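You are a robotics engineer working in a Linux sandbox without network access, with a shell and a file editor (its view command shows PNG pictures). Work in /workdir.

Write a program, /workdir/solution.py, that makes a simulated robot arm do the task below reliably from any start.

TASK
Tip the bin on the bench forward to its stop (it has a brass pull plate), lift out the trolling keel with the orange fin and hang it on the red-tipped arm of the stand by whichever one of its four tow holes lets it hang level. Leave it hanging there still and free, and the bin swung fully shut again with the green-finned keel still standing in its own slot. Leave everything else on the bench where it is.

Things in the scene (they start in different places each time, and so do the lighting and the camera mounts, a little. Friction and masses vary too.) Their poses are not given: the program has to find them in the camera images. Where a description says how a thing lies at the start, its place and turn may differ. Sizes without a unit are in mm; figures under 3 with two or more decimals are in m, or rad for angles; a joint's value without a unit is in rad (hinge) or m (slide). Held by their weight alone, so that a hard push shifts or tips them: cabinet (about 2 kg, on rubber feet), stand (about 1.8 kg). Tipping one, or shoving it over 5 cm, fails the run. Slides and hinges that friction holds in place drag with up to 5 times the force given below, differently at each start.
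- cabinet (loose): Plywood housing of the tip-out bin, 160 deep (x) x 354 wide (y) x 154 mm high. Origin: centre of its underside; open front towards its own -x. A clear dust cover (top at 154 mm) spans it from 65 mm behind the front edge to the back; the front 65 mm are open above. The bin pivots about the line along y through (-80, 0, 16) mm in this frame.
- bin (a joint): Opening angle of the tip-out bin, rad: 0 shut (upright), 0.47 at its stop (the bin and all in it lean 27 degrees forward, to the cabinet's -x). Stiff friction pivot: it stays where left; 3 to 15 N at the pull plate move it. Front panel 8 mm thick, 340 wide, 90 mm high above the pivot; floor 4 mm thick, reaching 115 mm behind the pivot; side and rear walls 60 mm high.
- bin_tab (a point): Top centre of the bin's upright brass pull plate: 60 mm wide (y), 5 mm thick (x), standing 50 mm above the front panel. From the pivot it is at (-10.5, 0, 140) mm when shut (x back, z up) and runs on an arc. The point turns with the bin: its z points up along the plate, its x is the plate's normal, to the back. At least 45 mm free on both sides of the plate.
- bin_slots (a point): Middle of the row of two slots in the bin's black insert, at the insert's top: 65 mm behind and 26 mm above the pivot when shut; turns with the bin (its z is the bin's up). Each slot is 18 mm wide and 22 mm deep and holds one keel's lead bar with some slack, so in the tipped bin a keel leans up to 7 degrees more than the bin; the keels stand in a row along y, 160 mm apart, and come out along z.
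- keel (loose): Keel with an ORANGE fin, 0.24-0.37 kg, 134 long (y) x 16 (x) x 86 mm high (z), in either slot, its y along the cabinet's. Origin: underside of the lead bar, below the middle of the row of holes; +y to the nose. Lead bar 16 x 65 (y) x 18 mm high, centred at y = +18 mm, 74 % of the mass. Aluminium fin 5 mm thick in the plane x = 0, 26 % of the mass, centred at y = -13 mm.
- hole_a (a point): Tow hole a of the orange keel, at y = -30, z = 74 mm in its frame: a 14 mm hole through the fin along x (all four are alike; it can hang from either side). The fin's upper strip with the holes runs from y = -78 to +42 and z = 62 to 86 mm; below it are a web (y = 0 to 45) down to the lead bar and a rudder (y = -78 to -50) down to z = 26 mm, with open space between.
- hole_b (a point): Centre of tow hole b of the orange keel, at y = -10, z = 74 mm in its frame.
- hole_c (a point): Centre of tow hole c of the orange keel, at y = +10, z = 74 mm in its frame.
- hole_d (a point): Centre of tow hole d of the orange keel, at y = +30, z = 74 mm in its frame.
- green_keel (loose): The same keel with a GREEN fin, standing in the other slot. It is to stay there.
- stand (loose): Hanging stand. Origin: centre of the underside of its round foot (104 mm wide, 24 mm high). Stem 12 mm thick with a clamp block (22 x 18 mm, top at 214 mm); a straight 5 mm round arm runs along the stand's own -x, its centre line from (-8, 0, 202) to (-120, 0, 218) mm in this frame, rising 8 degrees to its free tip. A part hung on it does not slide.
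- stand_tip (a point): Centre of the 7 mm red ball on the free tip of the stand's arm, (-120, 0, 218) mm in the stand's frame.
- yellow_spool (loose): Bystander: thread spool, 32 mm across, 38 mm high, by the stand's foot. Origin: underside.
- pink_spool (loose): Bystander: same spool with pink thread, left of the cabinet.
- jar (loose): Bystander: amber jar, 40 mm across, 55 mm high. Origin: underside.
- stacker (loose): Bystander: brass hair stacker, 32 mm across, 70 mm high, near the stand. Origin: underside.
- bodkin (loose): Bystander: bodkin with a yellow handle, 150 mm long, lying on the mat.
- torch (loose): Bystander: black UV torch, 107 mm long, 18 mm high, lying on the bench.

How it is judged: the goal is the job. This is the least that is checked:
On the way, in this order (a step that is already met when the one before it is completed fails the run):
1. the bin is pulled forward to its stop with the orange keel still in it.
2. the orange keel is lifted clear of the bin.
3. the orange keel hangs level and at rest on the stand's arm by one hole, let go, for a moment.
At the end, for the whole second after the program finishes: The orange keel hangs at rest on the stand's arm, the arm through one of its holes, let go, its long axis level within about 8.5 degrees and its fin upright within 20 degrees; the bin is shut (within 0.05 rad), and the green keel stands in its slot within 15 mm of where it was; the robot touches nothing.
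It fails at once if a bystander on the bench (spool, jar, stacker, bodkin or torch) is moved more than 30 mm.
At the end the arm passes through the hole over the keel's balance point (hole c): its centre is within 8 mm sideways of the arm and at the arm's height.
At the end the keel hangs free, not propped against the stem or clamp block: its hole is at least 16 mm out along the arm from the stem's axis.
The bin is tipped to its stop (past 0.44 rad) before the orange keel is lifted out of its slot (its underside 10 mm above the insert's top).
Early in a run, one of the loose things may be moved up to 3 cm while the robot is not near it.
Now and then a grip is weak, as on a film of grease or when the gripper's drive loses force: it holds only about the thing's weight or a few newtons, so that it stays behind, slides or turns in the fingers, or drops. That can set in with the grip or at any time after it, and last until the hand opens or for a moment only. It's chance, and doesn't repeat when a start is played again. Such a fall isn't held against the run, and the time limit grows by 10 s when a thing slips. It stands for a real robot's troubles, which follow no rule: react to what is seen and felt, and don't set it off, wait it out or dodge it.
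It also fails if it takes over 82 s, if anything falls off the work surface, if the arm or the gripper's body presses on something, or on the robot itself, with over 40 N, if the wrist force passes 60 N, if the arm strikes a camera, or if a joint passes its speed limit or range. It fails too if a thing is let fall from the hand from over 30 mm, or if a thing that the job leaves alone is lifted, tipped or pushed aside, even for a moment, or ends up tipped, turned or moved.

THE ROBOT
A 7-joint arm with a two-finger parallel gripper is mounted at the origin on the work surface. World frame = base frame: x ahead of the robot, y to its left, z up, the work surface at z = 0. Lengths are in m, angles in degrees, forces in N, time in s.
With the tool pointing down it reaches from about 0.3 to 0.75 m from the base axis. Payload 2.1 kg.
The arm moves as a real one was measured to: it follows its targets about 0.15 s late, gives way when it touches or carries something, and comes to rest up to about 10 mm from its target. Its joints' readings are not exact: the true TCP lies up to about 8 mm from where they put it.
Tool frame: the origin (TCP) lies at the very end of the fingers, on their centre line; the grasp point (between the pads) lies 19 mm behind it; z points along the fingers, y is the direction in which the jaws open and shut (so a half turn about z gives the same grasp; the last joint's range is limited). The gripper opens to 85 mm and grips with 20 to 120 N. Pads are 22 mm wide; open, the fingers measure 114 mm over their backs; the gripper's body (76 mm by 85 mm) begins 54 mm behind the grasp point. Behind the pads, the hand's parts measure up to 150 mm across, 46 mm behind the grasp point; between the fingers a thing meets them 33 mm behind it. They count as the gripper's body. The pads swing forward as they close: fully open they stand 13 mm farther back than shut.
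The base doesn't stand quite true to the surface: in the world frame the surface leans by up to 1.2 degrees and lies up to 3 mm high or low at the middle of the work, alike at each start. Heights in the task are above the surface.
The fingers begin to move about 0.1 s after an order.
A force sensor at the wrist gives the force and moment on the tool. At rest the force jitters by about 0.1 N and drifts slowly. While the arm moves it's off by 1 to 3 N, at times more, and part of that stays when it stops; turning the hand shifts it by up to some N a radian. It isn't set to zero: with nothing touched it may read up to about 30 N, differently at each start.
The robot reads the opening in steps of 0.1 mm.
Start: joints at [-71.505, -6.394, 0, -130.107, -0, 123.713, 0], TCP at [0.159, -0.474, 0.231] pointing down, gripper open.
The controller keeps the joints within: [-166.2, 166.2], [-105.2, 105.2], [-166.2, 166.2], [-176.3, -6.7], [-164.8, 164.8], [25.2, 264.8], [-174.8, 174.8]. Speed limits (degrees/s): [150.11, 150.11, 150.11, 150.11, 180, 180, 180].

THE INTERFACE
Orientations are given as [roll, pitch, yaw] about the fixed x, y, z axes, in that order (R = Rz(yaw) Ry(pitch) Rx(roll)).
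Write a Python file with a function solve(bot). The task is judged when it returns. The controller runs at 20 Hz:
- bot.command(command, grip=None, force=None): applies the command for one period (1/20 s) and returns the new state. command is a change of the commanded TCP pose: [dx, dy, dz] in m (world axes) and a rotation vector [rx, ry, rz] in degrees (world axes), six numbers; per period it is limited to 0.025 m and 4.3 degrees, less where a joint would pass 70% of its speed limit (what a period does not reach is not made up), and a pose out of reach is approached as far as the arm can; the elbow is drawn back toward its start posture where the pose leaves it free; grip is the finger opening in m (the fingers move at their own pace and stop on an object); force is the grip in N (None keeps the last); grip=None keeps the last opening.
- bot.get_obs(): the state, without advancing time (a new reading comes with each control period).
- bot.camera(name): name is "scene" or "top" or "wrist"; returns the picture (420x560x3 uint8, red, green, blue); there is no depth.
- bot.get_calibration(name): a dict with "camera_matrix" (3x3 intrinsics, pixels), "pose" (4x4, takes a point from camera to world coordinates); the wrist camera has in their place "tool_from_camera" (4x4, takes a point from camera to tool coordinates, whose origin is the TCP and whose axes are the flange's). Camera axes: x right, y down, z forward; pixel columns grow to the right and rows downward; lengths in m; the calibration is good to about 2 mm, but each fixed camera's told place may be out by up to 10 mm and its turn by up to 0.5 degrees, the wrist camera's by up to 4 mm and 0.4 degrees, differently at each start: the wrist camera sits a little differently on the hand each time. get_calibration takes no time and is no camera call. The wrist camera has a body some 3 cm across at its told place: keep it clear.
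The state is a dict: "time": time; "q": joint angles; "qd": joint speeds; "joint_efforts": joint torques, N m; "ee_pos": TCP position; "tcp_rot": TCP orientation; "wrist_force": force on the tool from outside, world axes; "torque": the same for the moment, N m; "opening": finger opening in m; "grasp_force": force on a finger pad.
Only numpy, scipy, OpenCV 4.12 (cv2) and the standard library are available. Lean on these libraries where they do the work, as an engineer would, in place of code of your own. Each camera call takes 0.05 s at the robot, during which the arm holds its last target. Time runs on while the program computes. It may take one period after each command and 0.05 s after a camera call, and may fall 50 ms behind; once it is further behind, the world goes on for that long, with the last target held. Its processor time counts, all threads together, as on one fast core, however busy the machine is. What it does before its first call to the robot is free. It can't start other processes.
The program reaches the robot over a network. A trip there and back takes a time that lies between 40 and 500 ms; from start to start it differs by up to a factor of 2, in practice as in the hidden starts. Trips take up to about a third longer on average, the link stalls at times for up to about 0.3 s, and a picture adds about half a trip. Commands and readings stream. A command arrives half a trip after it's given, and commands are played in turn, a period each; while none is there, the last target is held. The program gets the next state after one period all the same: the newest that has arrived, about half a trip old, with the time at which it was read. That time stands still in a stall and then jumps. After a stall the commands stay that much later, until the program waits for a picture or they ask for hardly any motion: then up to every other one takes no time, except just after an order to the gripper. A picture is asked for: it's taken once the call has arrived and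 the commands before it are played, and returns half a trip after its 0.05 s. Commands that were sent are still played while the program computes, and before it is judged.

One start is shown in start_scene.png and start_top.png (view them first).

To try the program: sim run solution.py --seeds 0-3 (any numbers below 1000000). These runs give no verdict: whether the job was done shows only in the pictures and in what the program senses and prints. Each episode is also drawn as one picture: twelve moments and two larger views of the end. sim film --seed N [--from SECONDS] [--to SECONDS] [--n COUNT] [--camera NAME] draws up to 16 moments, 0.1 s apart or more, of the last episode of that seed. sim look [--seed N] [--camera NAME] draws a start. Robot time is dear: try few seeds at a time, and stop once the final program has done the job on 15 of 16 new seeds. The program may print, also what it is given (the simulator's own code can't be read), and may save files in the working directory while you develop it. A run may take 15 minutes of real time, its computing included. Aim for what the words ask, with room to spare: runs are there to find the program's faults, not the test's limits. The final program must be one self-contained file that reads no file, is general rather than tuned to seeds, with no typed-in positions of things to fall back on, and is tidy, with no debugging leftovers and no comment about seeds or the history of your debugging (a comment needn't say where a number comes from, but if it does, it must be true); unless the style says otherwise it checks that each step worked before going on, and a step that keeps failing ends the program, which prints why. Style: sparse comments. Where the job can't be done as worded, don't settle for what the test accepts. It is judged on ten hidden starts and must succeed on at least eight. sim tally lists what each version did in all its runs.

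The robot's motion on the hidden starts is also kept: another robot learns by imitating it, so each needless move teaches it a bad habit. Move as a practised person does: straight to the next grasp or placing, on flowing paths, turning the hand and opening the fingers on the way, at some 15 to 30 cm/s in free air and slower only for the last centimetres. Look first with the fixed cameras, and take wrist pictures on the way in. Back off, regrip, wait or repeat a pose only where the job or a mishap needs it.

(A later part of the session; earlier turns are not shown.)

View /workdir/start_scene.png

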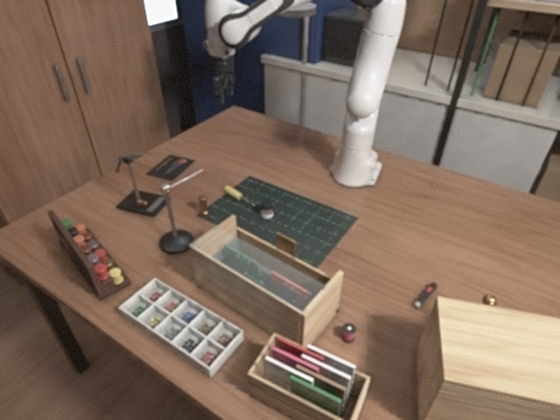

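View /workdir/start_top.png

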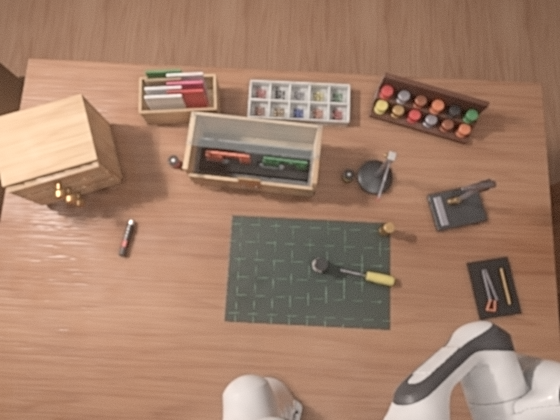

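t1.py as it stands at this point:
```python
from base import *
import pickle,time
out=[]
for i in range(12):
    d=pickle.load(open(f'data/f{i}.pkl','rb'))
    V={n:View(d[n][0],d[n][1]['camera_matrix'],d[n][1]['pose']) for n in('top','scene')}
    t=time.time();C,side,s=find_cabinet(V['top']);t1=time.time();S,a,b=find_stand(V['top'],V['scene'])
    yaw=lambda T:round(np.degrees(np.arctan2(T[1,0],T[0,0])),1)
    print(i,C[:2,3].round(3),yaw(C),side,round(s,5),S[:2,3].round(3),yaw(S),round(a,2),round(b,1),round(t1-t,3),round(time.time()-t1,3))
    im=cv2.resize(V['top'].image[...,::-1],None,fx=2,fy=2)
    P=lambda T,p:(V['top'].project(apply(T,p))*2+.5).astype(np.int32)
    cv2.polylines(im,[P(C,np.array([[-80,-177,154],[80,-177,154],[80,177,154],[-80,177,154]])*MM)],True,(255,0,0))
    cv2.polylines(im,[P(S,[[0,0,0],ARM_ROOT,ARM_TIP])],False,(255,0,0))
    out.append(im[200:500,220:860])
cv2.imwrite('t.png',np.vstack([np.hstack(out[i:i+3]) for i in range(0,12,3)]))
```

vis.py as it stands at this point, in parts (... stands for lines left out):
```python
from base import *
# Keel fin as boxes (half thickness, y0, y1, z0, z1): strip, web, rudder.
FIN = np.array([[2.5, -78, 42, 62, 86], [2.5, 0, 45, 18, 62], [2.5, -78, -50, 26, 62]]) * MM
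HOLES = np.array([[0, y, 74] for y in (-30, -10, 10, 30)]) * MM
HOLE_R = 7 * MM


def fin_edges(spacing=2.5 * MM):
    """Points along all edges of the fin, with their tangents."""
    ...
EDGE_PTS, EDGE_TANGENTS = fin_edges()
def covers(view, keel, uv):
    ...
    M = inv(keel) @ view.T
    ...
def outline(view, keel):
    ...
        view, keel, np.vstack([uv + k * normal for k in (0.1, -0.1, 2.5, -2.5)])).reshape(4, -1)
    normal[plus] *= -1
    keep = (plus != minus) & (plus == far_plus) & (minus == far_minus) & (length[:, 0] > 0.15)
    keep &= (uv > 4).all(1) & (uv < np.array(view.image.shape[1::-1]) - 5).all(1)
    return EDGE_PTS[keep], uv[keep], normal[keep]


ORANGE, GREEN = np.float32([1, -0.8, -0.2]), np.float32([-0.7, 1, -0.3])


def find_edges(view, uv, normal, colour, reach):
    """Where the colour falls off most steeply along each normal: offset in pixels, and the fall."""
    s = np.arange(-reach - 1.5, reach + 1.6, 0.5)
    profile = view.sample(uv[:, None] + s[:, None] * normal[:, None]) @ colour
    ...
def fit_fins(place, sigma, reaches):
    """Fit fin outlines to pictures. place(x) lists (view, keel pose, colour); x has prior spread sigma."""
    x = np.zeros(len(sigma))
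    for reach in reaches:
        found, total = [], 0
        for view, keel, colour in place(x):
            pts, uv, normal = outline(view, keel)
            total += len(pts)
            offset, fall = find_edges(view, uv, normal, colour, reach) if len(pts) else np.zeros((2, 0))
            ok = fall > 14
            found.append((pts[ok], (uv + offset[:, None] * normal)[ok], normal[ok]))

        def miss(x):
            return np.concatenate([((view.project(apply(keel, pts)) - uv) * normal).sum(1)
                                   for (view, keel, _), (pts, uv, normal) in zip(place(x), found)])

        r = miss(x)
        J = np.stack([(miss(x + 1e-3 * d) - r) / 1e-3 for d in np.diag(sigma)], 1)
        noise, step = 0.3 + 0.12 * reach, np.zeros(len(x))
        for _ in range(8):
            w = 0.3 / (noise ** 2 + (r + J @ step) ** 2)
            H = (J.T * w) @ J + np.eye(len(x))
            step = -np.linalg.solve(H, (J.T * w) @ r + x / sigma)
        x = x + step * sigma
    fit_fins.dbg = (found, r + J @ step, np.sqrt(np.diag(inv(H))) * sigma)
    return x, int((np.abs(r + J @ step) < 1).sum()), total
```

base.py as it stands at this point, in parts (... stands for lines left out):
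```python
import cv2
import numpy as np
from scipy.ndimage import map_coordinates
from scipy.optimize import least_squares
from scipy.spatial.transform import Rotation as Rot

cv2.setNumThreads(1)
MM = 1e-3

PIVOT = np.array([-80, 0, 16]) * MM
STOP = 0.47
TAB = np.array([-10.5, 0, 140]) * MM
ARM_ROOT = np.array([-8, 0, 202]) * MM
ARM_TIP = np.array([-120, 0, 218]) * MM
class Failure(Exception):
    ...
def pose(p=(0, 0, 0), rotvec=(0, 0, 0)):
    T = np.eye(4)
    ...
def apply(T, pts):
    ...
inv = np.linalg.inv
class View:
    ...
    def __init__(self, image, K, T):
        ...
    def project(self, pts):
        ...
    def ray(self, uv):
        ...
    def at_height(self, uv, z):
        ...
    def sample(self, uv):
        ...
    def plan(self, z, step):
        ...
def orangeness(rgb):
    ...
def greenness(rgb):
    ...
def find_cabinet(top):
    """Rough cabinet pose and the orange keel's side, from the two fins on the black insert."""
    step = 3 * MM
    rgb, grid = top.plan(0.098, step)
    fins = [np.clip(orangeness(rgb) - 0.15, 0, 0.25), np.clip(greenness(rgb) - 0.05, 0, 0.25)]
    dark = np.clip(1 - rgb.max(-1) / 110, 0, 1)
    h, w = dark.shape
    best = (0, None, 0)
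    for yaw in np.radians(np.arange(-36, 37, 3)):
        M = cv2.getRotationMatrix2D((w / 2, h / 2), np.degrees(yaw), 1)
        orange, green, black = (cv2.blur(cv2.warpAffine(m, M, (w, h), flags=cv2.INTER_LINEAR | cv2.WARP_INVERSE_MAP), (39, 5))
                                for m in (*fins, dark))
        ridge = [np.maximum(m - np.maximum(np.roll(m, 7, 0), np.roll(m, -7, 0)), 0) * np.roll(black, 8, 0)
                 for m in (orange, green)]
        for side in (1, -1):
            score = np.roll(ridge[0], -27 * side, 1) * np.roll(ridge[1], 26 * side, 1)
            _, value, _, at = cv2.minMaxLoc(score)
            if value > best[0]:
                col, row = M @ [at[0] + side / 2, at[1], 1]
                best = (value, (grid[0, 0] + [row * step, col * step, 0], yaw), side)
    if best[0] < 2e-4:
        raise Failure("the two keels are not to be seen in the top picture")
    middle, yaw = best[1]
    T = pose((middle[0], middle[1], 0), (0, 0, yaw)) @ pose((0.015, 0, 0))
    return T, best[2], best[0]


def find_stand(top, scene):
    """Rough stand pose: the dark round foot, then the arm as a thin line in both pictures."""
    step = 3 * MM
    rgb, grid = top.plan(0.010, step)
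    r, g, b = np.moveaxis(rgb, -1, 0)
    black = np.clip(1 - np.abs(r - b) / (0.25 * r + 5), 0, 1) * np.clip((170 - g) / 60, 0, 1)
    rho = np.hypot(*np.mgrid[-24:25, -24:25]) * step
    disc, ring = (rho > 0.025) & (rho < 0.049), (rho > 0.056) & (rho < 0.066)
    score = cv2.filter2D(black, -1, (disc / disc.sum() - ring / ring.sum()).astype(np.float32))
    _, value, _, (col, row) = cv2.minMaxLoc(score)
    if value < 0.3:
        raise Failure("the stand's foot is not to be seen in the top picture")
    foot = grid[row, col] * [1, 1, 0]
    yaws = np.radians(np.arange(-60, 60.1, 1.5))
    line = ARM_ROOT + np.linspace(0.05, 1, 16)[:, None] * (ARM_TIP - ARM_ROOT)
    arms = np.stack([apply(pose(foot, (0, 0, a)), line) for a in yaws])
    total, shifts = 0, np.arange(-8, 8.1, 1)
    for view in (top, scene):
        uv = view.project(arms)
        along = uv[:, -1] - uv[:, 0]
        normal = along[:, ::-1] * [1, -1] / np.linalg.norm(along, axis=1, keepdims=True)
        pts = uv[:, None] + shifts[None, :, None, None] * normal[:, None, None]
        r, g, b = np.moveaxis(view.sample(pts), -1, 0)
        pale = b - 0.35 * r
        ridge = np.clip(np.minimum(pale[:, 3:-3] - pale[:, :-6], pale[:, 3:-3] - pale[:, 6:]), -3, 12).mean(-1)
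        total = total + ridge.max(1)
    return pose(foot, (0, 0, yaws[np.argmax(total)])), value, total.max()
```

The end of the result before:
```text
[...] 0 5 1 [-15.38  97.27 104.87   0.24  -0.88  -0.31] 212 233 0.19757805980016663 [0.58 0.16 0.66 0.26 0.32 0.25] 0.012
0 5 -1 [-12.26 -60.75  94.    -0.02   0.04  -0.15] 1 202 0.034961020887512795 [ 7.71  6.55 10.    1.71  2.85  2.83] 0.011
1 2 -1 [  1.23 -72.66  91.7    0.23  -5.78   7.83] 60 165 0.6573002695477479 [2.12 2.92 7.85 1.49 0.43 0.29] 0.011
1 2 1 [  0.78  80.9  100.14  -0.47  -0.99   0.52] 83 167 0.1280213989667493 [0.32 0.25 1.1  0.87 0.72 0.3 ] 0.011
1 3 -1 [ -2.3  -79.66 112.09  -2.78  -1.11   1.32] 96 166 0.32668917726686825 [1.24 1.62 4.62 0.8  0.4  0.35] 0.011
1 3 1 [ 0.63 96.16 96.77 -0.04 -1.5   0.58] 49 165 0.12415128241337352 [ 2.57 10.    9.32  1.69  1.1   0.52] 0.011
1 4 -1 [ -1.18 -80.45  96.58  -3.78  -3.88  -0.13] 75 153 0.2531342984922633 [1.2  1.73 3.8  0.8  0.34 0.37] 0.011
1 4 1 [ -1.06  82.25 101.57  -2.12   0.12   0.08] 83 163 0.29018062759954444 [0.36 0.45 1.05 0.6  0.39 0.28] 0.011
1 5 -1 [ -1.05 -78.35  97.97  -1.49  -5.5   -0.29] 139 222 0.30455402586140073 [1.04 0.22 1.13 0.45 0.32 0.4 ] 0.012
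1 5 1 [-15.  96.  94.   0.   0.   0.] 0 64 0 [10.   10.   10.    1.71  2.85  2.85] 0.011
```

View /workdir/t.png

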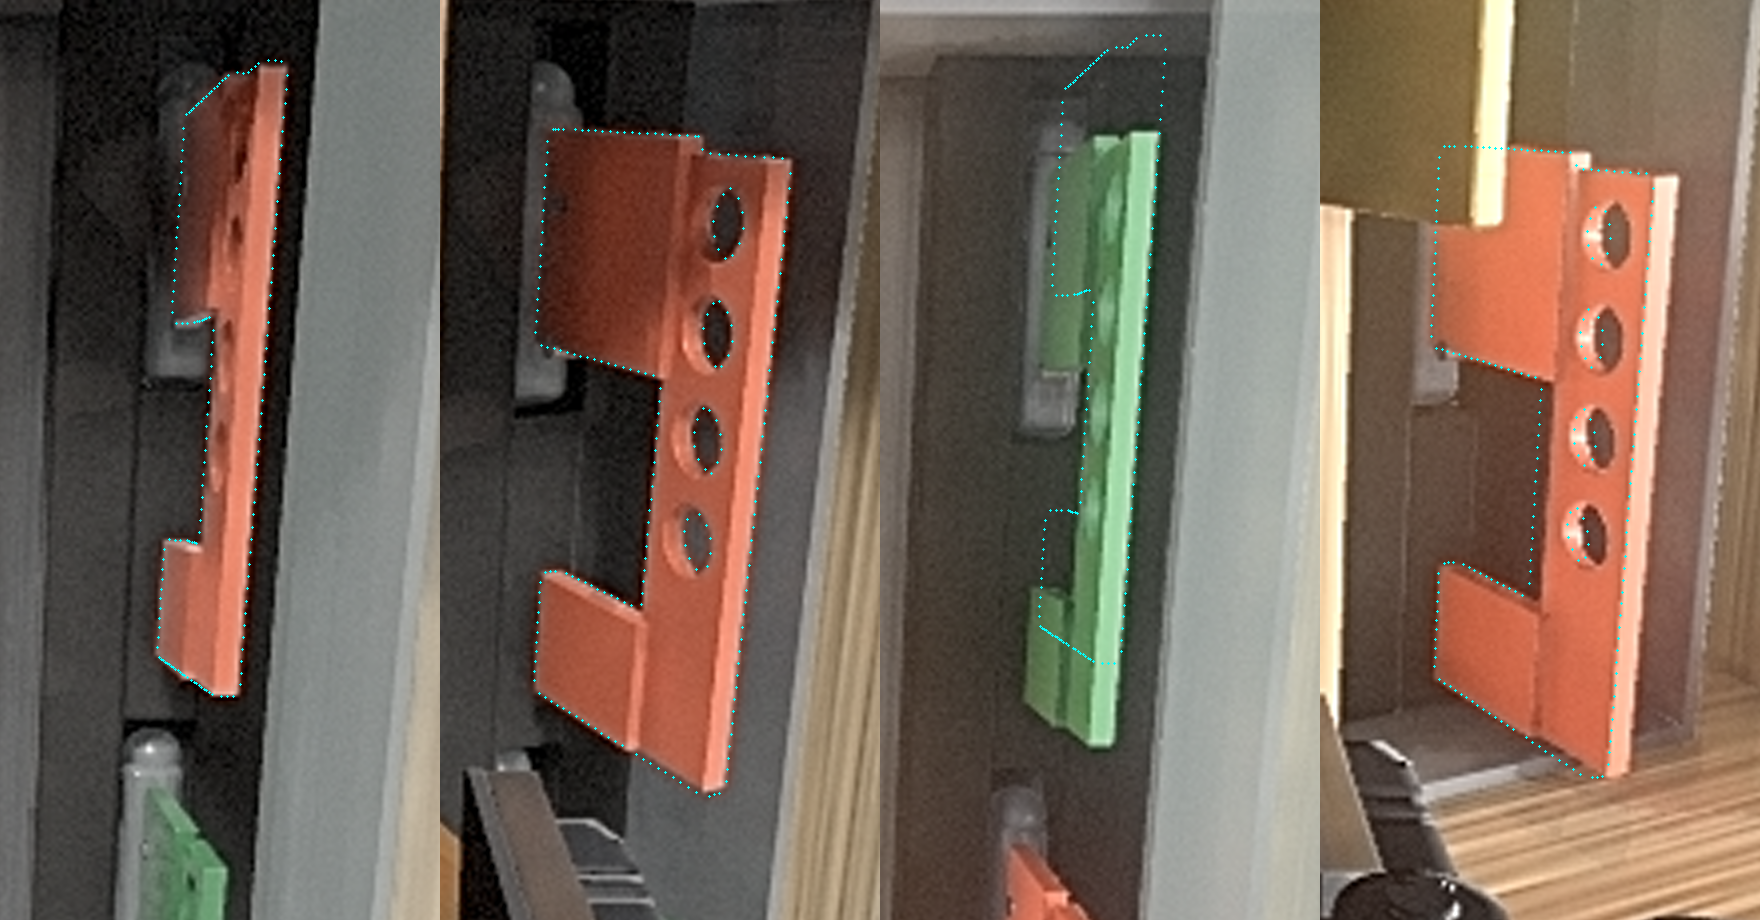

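```bash
cd /workdir; python3 - <<'E'
b=open('base.py').read();v=open('vis.py').read().replace('from base import *\n','\n\n')
v=v[:v.index('ORANGE, GREEN')]
b=b.replace("from scipy.ndimage import map_coordinates\n","")
b=b.replace("pose((0.015, 0, 0))\n    return T, best[2], best[0]","pose((0.015, 0.007, 0))\n    return T, best[2]").replace(", value, total.max()","")
open('part1.py','w').write(b+v.replace('[2.5, 0, 45','[3.5, 0, 45').replace('[2.5, -78, -50','[3.5, -78, -50'))
E
cat > part2.py <<'E'
ORANGE, GREEN = np.float32([1, -0.5, -0.2]), np.float32([-0.55, 1, -0.2])


def best_shift(view, keels, reach):
    """The world shift across the line of sight that best lays the fins' outlines on the picture."""
    score, pad = 0, reach + 4
    for keel, colour in keels:
        tone = cv2.copyMakeBorder(cv2.blur(view.rgb @ colour, (3, 3)), pad, pad, pad, pad, cv2.BORDER_REPLICATE)
        _, uv, normal = outline(view, keel)
        ends = np.rint(np.hstack([uv - 2 * normal, uv + 2 * normal])).astype(int) + 4
        size = 2 * reach + 1
        for (u, v, U, V), n in zip(ends, normal):
            fall = tone[v:v + size, u:u + size] - tone[V:V + size, U:U + size]
            score = score + np.clip(fall, -15, 35) * (1 + n[1] ** 2)
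    if np.isscalar(score):
        return np.zeros(3)
    shift = np.array(cv2.minMaxLoc(score.astype(np.float32))[3]) - reach
    depth = apply(view.from_world @ keels[0][0], HOLE)[2]
    return view.T[:3, :2] @ shift * depth / view.K[0, 0]


def find_edges(view, uv, normal, colour, reach):
    """The steepest colour change along each normal: its offset in pixels and its size."""
    s = np.arange(-reach - 1.5, reach + 1.6, 0.5)
    profile = view.sample(uv[:, None] + s[:, None] * normal[:, None])
    change, s = profile[:, :-4] - profile[:, 4:], s[2:-2]
    fall = change @ colour if reach > 2 else np.linalg.norm(change, axis=-1) / 1.7
    i = np.argmax(fall[:, 1:-1] * (1 - 0.3 * np.abs(s[1:-1]) / reach), 1) + 1
    a, b, c = (fall[np.arange(len(i)), i + k] for k in (-1, 0, 1))
    return s[i] + 0.5 * np.clip(0.5 * (a - c) / np.minimum(a - 2 * b + c, -1e-3), -1, 1), b


def fit_fins(place, sigma, reaches):
    """Fit fin outlines to pictures. place(x) lists (view, keel pose, colour); x has prior spread sigma.
    Returns x and the share of the outline that was found where it should be."""
    x = np.zeros(len(sigma))
    for reach in reaches:
        found, total = [], 0
        for view, keel, colour in place(x):
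            pts, uv, normal = outline(view, keel)
            total += len(pts)
            offset, fall = find_edges(view, uv, normal, colour, reach) if len(pts) else np.zeros((2, 0))
            ok = fall > 12
            found.append((pts[ok], (uv + offset[:, None] * normal)[ok], normal[ok]))

        def miss(x):
            return np.concatenate([((view.project(apply(keel, pts)) - uv) * normal).sum(1)
                                   for (view, keel, _), (pts, uv, normal) in zip(place(x), found)])

        r = miss(x)
        J = np.stack([(miss(x + 1e-3 * d) - r) / 1e-3 for d in np.diag(sigma)], 1)
        noise, step = 0.2 + 0.15 * reach, np.zeros(len(x))
        for _ in range(8):
            w = 0.3 / (noise ** 2 + (r + J @ step) ** 2)
            step = -np.linalg.solve((J.T * w) @ J + np.eye(len(x)), (J.T * w) @ r + x / sigma)
        x = x + step * sigma
    return x, (np.abs(r + J @ step) < 0.8).sum() / max(total, 30)


HOLE = HOLES[2]


def nudged(keel, x):
    return keel @ pose(HOLE + x[:3], x[3:6]) @ pose(-HOLE)


def bin_frame(cabinet, angle):
    return cabinet @ pose(PIVOT, (0, -angle, 0))


def slot(side):
    return pose(np.array([65, 80 * side + 11, 4]) * MM)


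def refine_cabinet(view, cabinet, side):
    def keels(C):
        return [(bin_frame(C, 0) @ slot(s), colour) for s, colour in ((side, ORANGE), (-side, GREEN))]

    start = pose(best_shift(view, keels(cabinet), 85)) @ cabinet
    centre = np.array([-0.015, 0, 0.09])

    def moved(x):
        return start @ pose(centre + x[:3], x[3:6]) @ pose(-centre)

    x, share = fit_fins(lambda x: [(view, K @ pose((0, dy, 0)), c) for (K, c), dy in zip(keels(moved(x)), x[6:])],
                        np.array([.006, .006, .005, .012, .012, .05, .0007, .0007]), (10, 7, 4, 2, 2))
    return moved(x), share


def refine_keel(view, keel, reach=30):
    start = pose(best_shift(view, [(keel, ORANGE)], reach)) @ keel
    x, share = fit_fins(lambda x: [(view, nudged(start, x), ORANGE)],
                        np.array([.005, .005, .005, .02, .07, .025]), (10, 7, 4, 3, 2, 2))
    return nudged(start, x), share


def find_ball(view, guess, reach):
    """Pixel of the red ball near where a world point is seen, or None."""
    uv = view.project(guess)
    radius = BALL_R * view.K[0, 0] / apply(view.from_world, guess)[2]
    r, g, b = np.moveaxis(view.rgb, -1, 0)
    red = np.clip((r - g - 1.5 * np.abs(g - b)) / (r + 30), 0, 0.3)
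    rho = np.hypot(*np.mgrid[-20:21, -20:21])
    disc, ring = rho < 0.9 * radius, (rho > 1.2 * radius) & (rho < 1.7 * radius)
    score = cv2.filter2D(red, -1, (disc / disc.sum() - ring / max(ring.sum(), 1)).astype(np.float32))
    rows, cols = np.indices(score.shape)
    score[np.hypot(cols - uv[0], rows - uv[1]) > reach] = 0
    _, value, _, at = cv2.minMaxLoc(score)
    if value < 0.07:
        return None
    circle = np.array([*at, radius], float)
    a = np.radians(np.arange(55, 306, 6))
    normal = np.c_[np.cos(a), np.sin(a)]
    for span in (3, 2):
        offset, _ = find_edges(view, circle[:2] + circle[2] * normal, normal, np.float32([0.7, -1, 0.1]), span)
        rim = circle[:2] + (circle[2] + offset[:, None]) * normal
        circle = least_squares(lambda c: np.r_[np.linalg.norm(rim - c[:2], axis=1) - c[2], c[2] - radius],
                               circle, loss="cauchy", f_scale=0.4).x
    return circle[:2]


BALL_R = 3.5 * MM


def arm_heading(view, ball, yaw):
    """Yaw of the stand, from the two edges of its arm as they run from the ball."""
    yaws = yaw + np.radians(np.arange(-14, 14.1, 0.2))
    line = np.linspace(0.08, 0.8, 30)[:, None] * (ARM_ROOT - ARM_TIP)
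    arms = ball + np.stack([line @ Rot.from_rotvec((0, 0, a)).as_matrix().T for a in yaws])
    across = np.cross(arms - view.T[:3, 3], arms[:, -1:] - ball)
    across /= np.linalg.norm(across, axis=-1, keepdims=True)
    score = 0
    for s in (-1, 1):
        inner, outer = (view.sample(view.project(arms + s * d * MM * across)) for d in (2, 3.1))
        score = score + np.minimum(np.linalg.norm(inner - outer, axis=-1), 60).mean(1)
    return yaws[np.argmax(score)]


def triangulate(sightings, prior):
    def miss(p):
        return np.r_[np.concatenate([view.project(p) - uv for view, uv in sightings]) / 0.5, (p - prior) / [.03, .03, .006]]

    return least_squares(miss, prior, x_scale=MM).x


# Modified DH parameters (a, d, alpha) of the arm, and each joint's slack from friction.
LINKS = [(0, .333, 0), (0, 0, -90), (0, .316, 90), (.0825, 0, 90), (-.0825, .384, -90), (0, 0, 90), (.088, 0, 90)]
SLACK = np.radians([0.2, 0.4, 0.2, 0.3, 0.6, 0.9, 0.65])
LEVER = np.array([1, 1, 1, 0.25, 0.25, 0.25])
DT = 0.05


def jacobian(q, tcp):
    T, columns = np.eye(4), []
    for (a, d, alpha), angle in zip(LINKS, np.radians(q)):
        T = T @ pose((a, 0, 0), (np.radians(alpha), 0, 0)) @ pose((0, 0, d), (0, 0, angle))
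        columns.append(np.r_[np.cross(T[:3, 2], tcp - T[:3, 3]), T[:3, 2]])
    return np.array(columns).T


def between(A, B):
    """Shift and turn, in world axes, from pose A to pose B."""
    return np.r_[B[:3, 3] - A[:3, 3], Rot.from_matrix(B[:3, :3] @ A[:3, :3].T).as_rotvec()]


def shifted(A, d):
    B = pose(A[:3, 3] + d[:3], d[3:])
    B[:3, :3] = B[:3, :3] @ A[:3, :3]
    return B


def ease(s):
    return 0.5 - 0.5 * np.cos(np.pi * np.clip(s, 0, 1))


class Arm:
    """Follows reference poses, making up for joint friction and sag."""

    def __init__(self, bot):
        self.bot = bot
        self.camera = bot.get_calibration("wrist")
        self.read(bot.get_obs())
        self.ref = self.sent = self.expected = self.tcp
        self.recent = [self.ref] * 3
        self.lead, self.trim = np.zeros(7), np.zeros(6)

    def read(self, obs):
        self.obs = obs
        self.tcp = pose(obs["ee_pos"], Rot.from_euler("xyz", obs["tcp_rot"], degrees=True).as_rotvec())
        self.force = np.array(obs["wrist_force"])
        self.J = jacobian(obs["q"], self.tcp[:3, 3])

    def tick(self, ref):
        self.recent = self.recent[1:] + [ref]
        self.expected = shifted(self.expected, 0.42 * between(self.expected, self.recent[0]))

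    def step(self, ref, grip=None, force=None, servo=True):
        motion = between(self.ref, ref)
        self.lead = np.clip(self.lead + 2 * np.linalg.pinv(self.J, 0.02) @ motion, -SLACK, SLACK)
        if servo:
            pace = np.linalg.norm(LEVER * between(self.expected, ref))
            self.trim += 0.14 / (1 + (pace / 0.012) ** 2) * between(self.tcp, self.expected)
            self.trim = np.clip(self.trim * LEVER, -0.012, 0.012) / LEVER
        self.ref = ref
        d = between(self.sent, shifted(ref, self.J @ self.lead + self.trim))
        d /= max(1, np.linalg.norm(d[:3]) / 0.024, np.linalg.norm(d[3:]) / 0.07)
        self.sent = shifted(self.sent, d)
        self.read(self.bot.command(np.r_[d[:3], np.degrees(d[3:])], grip=grip, force=force))
        self.tick(ref)

    def move(self, *legs, grip=None, speed=0.22, blend=0.45, stop=None):
        """Run through the poses in one flowing motion. Returns False if stop() cut it short."""
        origin, last, plan, end, previous = self.ref, self.ref, [], 0, 0
        for target in legs:
            d = between(last, target)
            length = np.linalg.norm(d[:3])
            duration = max(0.25 + length / speed, 0.25 + np.linalg.norm(d[3:]) / 0.9)
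            begin = end - blend * min(duration, previous)
            plan.append((d, begin, duration))
            last, end, previous = target, begin + duration, duration
        for t in np.arange(DT, end + DT, DT):
            ref = origin
            for d, begin, duration in plan:
                ref = shifted(ref, d * ease((t - begin) / duration))
            self.step(ref, grip)
            if stop and stop():
                return False
        return True

    def settle(self, tolerance=3 * MM, limit=0.8):
        for _ in range(int(limit / DT)):
            speed = np.linalg.norm((self.J @ np.radians(self.obs["qd"]))[:3])
            if np.linalg.norm(between(self.tcp, self.ref)[:3]) < tolerance and speed < 6 * tolerance:
                return
            self.step(self.ref)

    def fingers(self, opening, force=None):
        """Move the fingers and wait until they stand. Returns their opening."""
        last = np.inf
        for i in range(30):
            self.step(self.ref, opening, force, servo=False)
            if i > 3 and abs(self.obs["opening"] - last) < 0.15 * MM:
                break
            last = self.obs["opening"]
        return self.obs["opening"]

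    def look(self):
        image = self.bot.camera("wrist")
        self.read(self.bot.get_obs())
        self.tick(self.ref)
        self.tick(self.ref)
        return View(image, self.camera["camera_matrix"], self.tcp @ self.camera["tool_from_camera"])

    def fixed_view(self, name):
        calibration = self.bot.get_calibration(name)
        return View(self.bot.camera(name), calibration["camera_matrix"], calibration["pose"])


# Hand pointing down a thing's -z, jaws along its x, camera on its +y side.
HAND = np.array([[0, -1, 0, 0], [-1, 0, 0, 0], [0, 0, -1, 0], [0, 0, 0, 1.0]])


def hand(frame, *mm):
    return frame @ pose(np.array(mm) * MM) @ HAND


E
cat > part3.py <<'E'
def solve(bot):
    np.set_printoptions(precision=1, suppress=True, linewidth=200)
    six = lambda T: np.r_[T[:3,3]*1e3,Rot.from_matrix(T[:3,:3]).as_rotvec(degrees=True)]
    arm = Arm(bot)
    top, scene = arm.fixed_view("top"), arm.fixed_view("scene")
    cabinet, side = find_cabinet(top)
    stand = find_stand(top, scene)
    look = hand(bin_frame(cabinet, 0), -15, -10, 225)
    via = shifted(arm.ref, 0.5 * between(arm.ref, look)); via[2, 3] = 0.29; via[0,3]=min(via[0,3],.36)
    arm.move(via, look, grip=0.035, speed=.28, blend=.6)
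    arm.settle(5*MM)
    c0 = cabinet
    cabinet, share = refine_cabinet(arm.look(), cabinet, side)
    print('cab', six(inv(c0) @ cabinet), share)
    arm.move(hand(bin_frame(cabinet, 0), -10.5, 0, 160), hand(bin_frame(cabinet, 0), -10.5, 0, 114), speed=.15)
    arm.settle()
    f0 = arm.force
    print('plate', arm.fingers(0, 40), arm.force - f0)
    held = inv(bin_frame(cabinet, 0)) @ arm.tcp
    def angle():
        p = apply(inv(bin_frame(cabinet, 0)), arm.tcp[:3, 3])
        return np.arctan2(-p[0], p[2]) - np.arctan2(-held[0, 3], held[2, 3])
    def swing(a0, a1):
        for i in range(1, 55):
            a = a0 + (a1 - a0) * ease(i / 36)
            arm.step(bin_frame(cabinet, a) @ held)
            B = bin_frame(cabinet, angle())
            if i % 3 == 0: print(i, round(a, 3), round(angle(), 3), (arm.force - f0) @ B[:3, :3], six(inv(B @ held) @ arm.tcp), arm.trim * 1e3, round(arm.obs['opening']*1e3,1))
            if np.linalg.norm(arm.force - f0) > 20: break
    swing(0, .49)
    arm.fingers(.03)
    B = bin_frame(cabinet, STOP)
    keel = B @ slot(side) @ pose((0,0,0),(0,-.06,0))
    y = side * 80 + 11
    arm.move(hand(B, -10, 0, 165), hand(B, 10, y - 30, 175))
    arm.settle()
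    keel, share = refine_keel(arm.look(), keel)
    print('keel', six(inv(B) @ keel), share)
    arm.move(hand(keel, 0, -13, 130)); arm.settle()
    k2, share = refine_keel(arm.look(), keel)
    print('keel2', six(inv(keel) @ k2), share)
    arm.move(hand(keel, 0, -13, 58), speed=.12); arm.settle(1.5*MM)
    arm.look()
    f0 = arm.force
    grasp = inv(arm.tcp) @ keel
    print('grasp', arm.fingers(0, 90), arm.force - f0, six(inv(HAND.T@grasp)), six(inv(keel)@arm.tcp@HAND))
    arm.look()
    grasp = inv(arm.tcp) @ keel
    p = inv(keel) @ arm.tcp
    grasp = inv(hand(np.eye(4), 0, p[1,3]/MM, p[2,3]/MM))
    ball = apply(stand, ARM_TIP); yaw = np.arctan2(stand[1,0], stand[0,0])
    def at(x, z): return pose(ball, (0,0,yaw)) @ pose(np.array([x,0,z])*MM - HOLE) @ inv(grasp)
    out = hand(B, 62, y - 13, 200)
    arm.move(hand(B, 65, y - 13, 100), out, at(-70, 45), at(-70, 20))
    arm.settle(); print('w', arm.force - f0)
    seen = []
    for x, z in ((-40, 5), (-16, 2.5), (-12, 2)):
        v = arm.look(); uv = find_ball(v, ball, 120 if not seen else 30); seen.append((v, uv))
        ball = triangulate(seen, ball)
        yaw = arm_heading(v, ball, yaw)
        print('ball', ball*1e3, np.degrees(yaw), uv, [v.project(ball)-u for v,u in seen])
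        arm.move(at(x, z), speed=.1); arm.settle(1*MM, 1.2)
    arm.look()
    f0 = arm.force
    def watch():
        print(apply(inv(pose(ball,(0,0,yaw)))@arm.tcp@grasp, HOLE)*1e3, arm.force - f0)
        return np.linalg.norm(arm.force - f0) > 3.5
    if not arm.move(at(35, -5), speed=.03, stop=watch): return
    arm.look()
    arm.move(at(35, -10.5), speed=.03); arm.settle(1*MM, .4); watch()
    arm.fingers(.03)
    arm.move(at(35, 60)); arm.settle(); arm.look()
    arm.move(hand(B, -10.5, 0, 200), hand(B, -10.5, 0, 160), B @ held); arm.settle()
    f0 = arm.force
    arm.fingers(0, 40)
    swing(STOP, -.02)
    arm.fingers(.03)
    arm.move(hand(bin_frame(cabinet, 0), -10.5, 0, 210)); arm.settle(); arm.look()
E
cat > wrap.py <<'E'


_solve = solve
def solve(bot):
    import pickle, time, traceback, zlib
    class Rec:
        log=[];pics=[]
        def __getattr__(s,k): return getattr(bot,k)
        def command(s,d,grip=None,force=None):
            o=bot.command(d,grip=grip,force=force);s.log.append((np.array(d),grip,o));return o
        def camera(s,n):
            im=bot.camera(n);s.pics.append((n,im,bot.get_obs(),bot.get_calibration(n),len(s.log)));return im
    r=Rec()
    try: _solve(r)
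    except Exception: print(traceback.format_exc())
    pickle.dump(dict(log=r.log,pics=r.pics),open('/workdir/data/last.pkl','wb'))
E
cat > go.sh <<'E'
cat ${SRC:-part1.py part2.py part3.py} wrap.py > dev.py
for s in "$@"; do sim run dev.py --seeds $s; mv data/last.pkl data/r$s.pkl; done
E
bash go.sh 0
```

```text
seed 0: ran (38.95 s, 0.06 s of it while the program computed)
  peaks (forces smoothed over 0.04 s; joint_speed as a share of its limit): {'wrist_N': 28.06, 'joint_speed': 0.69}
  printed:
    cab [ 4.4 -7.5  7.9 -0.1 -0.6 -0. ] 0.6601941747572816
    plate 0.004256 [-9.4 -0.9  3.4]
    3 0.008 -0.0 [-7.4 -1.6 -0.7] [-0.   0.  -0.1  0.1  0.1  0. ] [  7.2   2.5   8.1   8.4 -27.6  -7.1] 4.3
    6 0.033 -0.003 [-5.7 -2.2 -3. ] [-0.1  0.1 -0.5  0.4  0.3 -0. ] [  7.7   2.7   8.1  11.7 -28.   -7.2] 4.3
    9 0.072 -0.001 [-2.4 -1.9 -4.8] [-0.3  0.  -0.2  1.1  0.1 -0. ] [  7.4   2.7   8.   12.8 -29.7  -7.4] 4.3
    12 0.122 -0.002 [ 2.3 -2.1 -1.3] [-0.6  0.  -0.1  2.9 -0.3  0.2] [  6.7   2.7   7.9  12.5 -32.1  -7.4] 4.3
    15 0.182 0.011 [ 2.4 -2.9  2.1] [-0.9  0.  -0.2  4.9 -0.2  0.3] [  5.7   2.7   7.7  11.7 -34.   -7.2] 4.3
    18 0.245 0.073 [ 2.4 -2.7  2.8] [-1.   0.1 -0.5  4.7  0.2  0.3] [  4.8   2.8   7.4  11.3 -35.7  -6.9] 4.3
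    21 0.308 0.144 [ 1.1 -2.6  4.2] [-1.2  0.1 -0.8  4.6  0.4  0.4] [  3.9   2.8   7.1  11.4 -37.2  -6.5] 4.3
    24 0.367 0.217 [ 2.  -1.9  5.3] [-1.3  0.1 -1.1  4.7  0.6  0.3] [  3.2   2.7   6.8  11.9 -38.1  -6. ] 4.3
    27 0.418 0.29 [ 1.3 -2.7  5.9] [-1.5  0.2 -1.4  4.4  0.5  0.3] [  2.4   2.7   6.3  12.7 -38.   -5.4] 4.3
    30 0.457 0.363 [ 1.3 -2.8  5.6] [-1.5  0.2 -1.7  3.6  0.3  0.2] [  1.7   2.6   5.7  13.6 -36.6  -4.8] 4.3
    33 0.482 0.401 [ 1.6 -2.3  0.1] [-1.5  0.3 -1.9  3.2 -0.2  0.5] [  1.1   2.4   4.9  13.9 -33.8  -3.9] 4.3
    36 0.49 0.402 [ 1.9 -2.9 -3.9] [-1.6  0.2 -1.9  3.4 -0.5  0.7] [ -0.4   2.    3.3  11.3 -33.8  -2. ] 4.3
    39 0.49 0.405 [ 3.2 -2.5 -8.5] [-1.6  0.2 -1.7  3.3 -0.8  0.7] [ -3.1   1.7   0.7   4.9 -40.9   0.1] 4.3
    42 0.49 0.421 [  4.2  -1.3 -11.4] [-1.9  0.2 -1.8  2.5 -1.2  0.5] [ -5.9   1.3  -2.   -3.8 -48.    1.1] 4.3
    45 0.49 0.456 [  4.6   0.8 -10.4] [-2.1  0.4 -2.7  0.8 -1.3  0.1] [ -7.8   0.6  -4.3 -13.9 -48.   -1. ] 4.3
    48 0.49 0.484 [ 5.4  1.4 -9.6] [-1.7  0.5 -3.5 -0.4 -0.8 -0.1] [ -8.   -0.2  -5.9 -22.  -48.   -4.8] 4.3
    51 0.49 0.494 [ 4.8  1.1 -7.9] [-1.4  0.5 -3.7 -0.6 -0.3 -0.2] [ -7.3  -1.   -7.2 -25.6 -48.   -7.8] 4.3
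    54 0.49 0.495 [ 1.7 -4.  14.8] [-1.4  0.5 -3.4 -0.4 -0.1 -0.1] [ -6.3  -1.8  -8.3 -26.7 -48.   -9.3] 4.3
    keel [56.5 98.2  7.  -0.1  2.4 -0. ] 0.7469135802469136
    keel2 [ 1.7 -1.9  0.8 -0.1  1.2 -0.2] 0.7142857142857143
    grasp 0.0031920000000000004 [-3.8 -1.9  6.1] [  2.  -12.4  57.4  -0.1  -0.5  -0.6] [  1.5 -11.7  57.   -0.1  -0.3  -0.7]
    w [ 0.1 -0.1 -2.8]
    ball [ 470.2 -292.9  218.2] -12.400000000000048 [436.  239.4] [array([-0., -0.])]
    ball [ 468.1 -289.7  224.5] -11.8000000000001 [366.3 227.2] [array([ 0. , -0.7]), array([-0. ,  0.6])]
    ball [ 468.4 -289.8  223.7] -11.400000000000151 [313.3 233.6] [array([-0.1, -1.2]), array([0.3, 0. ]), array([-0.2,  1.1])]
    [-10.7   0.3   1.8] [ 0.  -0.1 -0.1]
    [-10.7   0.3   1.8] [-0.2 -0.1  0.1]
    [-10.7   0.3   1.8] [-0.1 -0.1  0. ]
    [-10.7   0.3   1.8] [-0.1  0.   0.1]
    [-10.6   0.3   1.8] [ 0.1 -0.1  0.1]
    [-10.5   0.3   1.9] [-0.1 -0.1  0.2]
    [-10.3   0.4   1.9] [ 0.  -0.2 -0.1]
    [-10.1   0.5   1.9] [-0.  -0.3 -0.1]
    [-9.8  0.7  2. ] [-0.3  0.1 -0.2]
    [-9.2  0.8  2. ] [-0.2  0.3 -0.6]
    [-8.5  1.   2. ] [-0.   0.1 -0.2]
    [-7.5  1.   2. ] [-0.2  0.   0.1]
    [-6.3  1.   1.9] [ 0.1 -0.1  0.2]
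    [-4.9  1.   1.6] [-0.  -0.   0.3]
    [-3.3  0.9  1.3] [-0.2 -0.1  0.6]
    [-1.5  0.8  0.9] [-0.3  0.2  0. ]
    [0.5 0.6 0.5] [-0.2 -0.3  0.4]
    [2.6 0.6 0. ] [-0.5 -0.2  0.1]
    [ 4.9  0.6 -0.4] [-0.3 -0.6  0.4]
    [ 7.2  0.6 -1. ] [ 0.2 -0.1  0.1]
    [ 9.6  0.6 -1.5] [0.1 0.1 0.2]
    [12.   0.6 -1.9] [-0.3  0.1  0.2]
    [14.3  0.5 -2.4] [-0.8  0.1 -0. ]
    [16.6  0.4 -2.8] [-0.4 -0.2 -0.1]
    [18.9  0.3 -3.2] [-0.1  0.1 -0.6]
    [21.1  0.2 -3.5] [-0.1  0.2  0.1]
    [23.2  0.  -3.9] [-0.1  0.1 -0.2]
    [25.3 -0.1 -4.2] [-0.1 -0.2 -0.1]
    [27.3 -0.3 -4.5] [ 0.2 -0.3 -0.4]
    [29.1 -0.5 -4.8] [ 0.3 -0.1 -0.1]
    [30.9 -0.6 -5. ] [-0.2 -0.2 -0.1]
    [32.5 -0.8 -5.3] [-0.1 -0.3  0. ]
    [33.9 -1.  -5.5] [ 0.4 -0.5  0. ]
    [35.2 -1.2 -5.7] [ 0.  -0.3  0.2]
    [36.4 -1.4 -5.9] [-0.2 -0.1  0. ]
    [37.3 -1.5 -6. ] [-0.1 -0.1  0. ]
    [38.1 -1.7 -6.1] [ 0.  -0.1 -0.3]
    [37.6 -0.3 -9.3] [0.9 0.6 3.1]
    3 0.462 0.439 [-3.5  1.9 -5.9] [-4.7 -0.7  5.3  1.4 -1.5  1. ] [-5.3 -0.5 -5.9 17.7 -9.9  4.6] 18.0
    6 0.437 0.489 [ -1.2   4.1 -13.3] [-4.6 -0.6  4.4 -2.1 -1.8  0.6] [ -6.6  -1.9  -4.6   6.4 -12.    5.2] 4.5
    9 0.398 0.502 [ -0.3   4.5 -12.6] [-2.  -0.5  3.5 -3.2 -1.4 -0. ] [ -6.5  -2.8  -3.3  -0.3 -12.2   3.9] 4.4
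    12 0.348 0.503 [ -2.3   5.5 -10.7] [ 1.5 -0.2  1.9 -3.9 -0.8 -0.6] [ -5.8  -3.   -2.3  -2.4 -10.    2.2] 4.4
    15 0.288 0.465 [-3.9  5.  -5.7] [ 2.6 -0.   0.1 -3.  -0.4 -0.7] [-4.8 -2.9 -1.5 -2.6 -5.7  0.8] 4.4
    18 0.225 0.411 [-4.   5.  -5.4] [ 3.   0.1 -1.  -2.2  0.3 -0.7] [-3.8 -2.7 -0.9 -1.8 -0.2 -0.2] 4.4
    21 0.162 0.342 [-4.3  4.3 -5. ] [ 3.4  0.3 -2.5 -1.4  0.7 -0.4] [-2.8 -2.6 -0.6 -0.4  5.9 -0.8] 4.4
    24 0.103 0.261 [-4.   5.1 -4.8] [ 3.8  0.6 -4.7 -0.5  0.7 -0.2] [-1.8 -2.4 -0.5  1.5 12.6 -0.9] 4.4
    27 0.052 0.188 [-4.1  7.  -5.3] [ 4.1  0.7 -5.  -0.4  0.4 -0.1] [-0.7 -2.2 -0.6  3.3 19.8 -1. ] 4.4
    30 0.013 0.127 [-3.2  7.5 -6.2] [ 4.3  0.5 -3.6 -0.9  0.2 -0.1] [ 0.5 -1.8 -0.9  4.7 27.5 -1.1] 4.4
    33 -0.012 0.072 [-2.4  7.2 -6.2] [ 4.4  0.2 -1.5 -1.5 -0.  -0.1] [ 2.  -1.2 -1.1  5.8 35.4 -1.2] 4.4
    36 -0.02 0.03 [-1.9  4.4 -6.9] [ 4.3 -0.1  1.1 -2.1  0.3 -0.6] [ 3.8 -0.1 -1.1  6.8 40.5 -2.8] 4.4
    39 -0.02 0.001 [-8.3  1.9  4.3] [ 4.6  0.   0.1 -2.9  0.8 -0.6] [ 5.3  1.6 -0.2  9.5 35.6 -6.2] 4.4
    42 -0.02 -0.036 [-9.2 -0.3  4.8] [ 4.8  0.5 -3.9 -2.   1.  -0.5] [ 5.7  3.5 -1.  14.4 19.1 -9.7] 4.4
    45 -0.02 -0.037 [-13.1  -4.2  11.2] [ 4.7  0.6 -4.3 -2.9  1.3 -0.5] [  5.3   5.5  -2.9  19.7  -5.9 -13. ] 4.5
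    48 -0.02 -0.038 [-9.2 -2.8  8.2] [ 4.7  0.6 -4.7 -3.   1.4 -0.4] [  4.8   7.5  -4.9  26.  -35.8 -16. ] 4.5
    51 -0.02 -0.033 [-11.1  -5.5  10.2] [ 4.6  0.6 -4.2 -3.2  1.5 -0.4] [  4.4   9.4  -6.9  33.3 -48.  -18.7] 4.5
    54 -0.02 -0.015 [-11.6  -6.3  10.3] [ 4.3  0.3 -2.2 -3.3  1.4 -0.3] [  4.4  11.3  -8.6  41.2 -48.  -20.9] 4.5
seed 0 drawn, picture: /workdir/pics/film_18_0.png
1 run
```

View /workdir/pics/film_18_0.png

```bash
cd /workdir; cat > sheet.py <<'E'
import pickle,cv2,numpy as np,sys
d=pickle.load(open(f'data/r{sys.argv[1]}.pkl','rb'))
ims=[]
for i,p in enumerate(d['pics']):
    if i<2: continue
    im=p[1][...,::-1].copy();cv2.putText(im,f"{i} t={p[2]['time']:.1f}",(5,20),0,.6,(255,255,255),2);ims.append(im)
while len(ims)%3: ims.append(ims[0]*0)
cv2.imwrite('t.png',np.vstack([np.hstack(ims[i:i+3]) for i in range(0,len(ims),3)]))
E
python3 sheet.py 0
```

View /workdir/t.png

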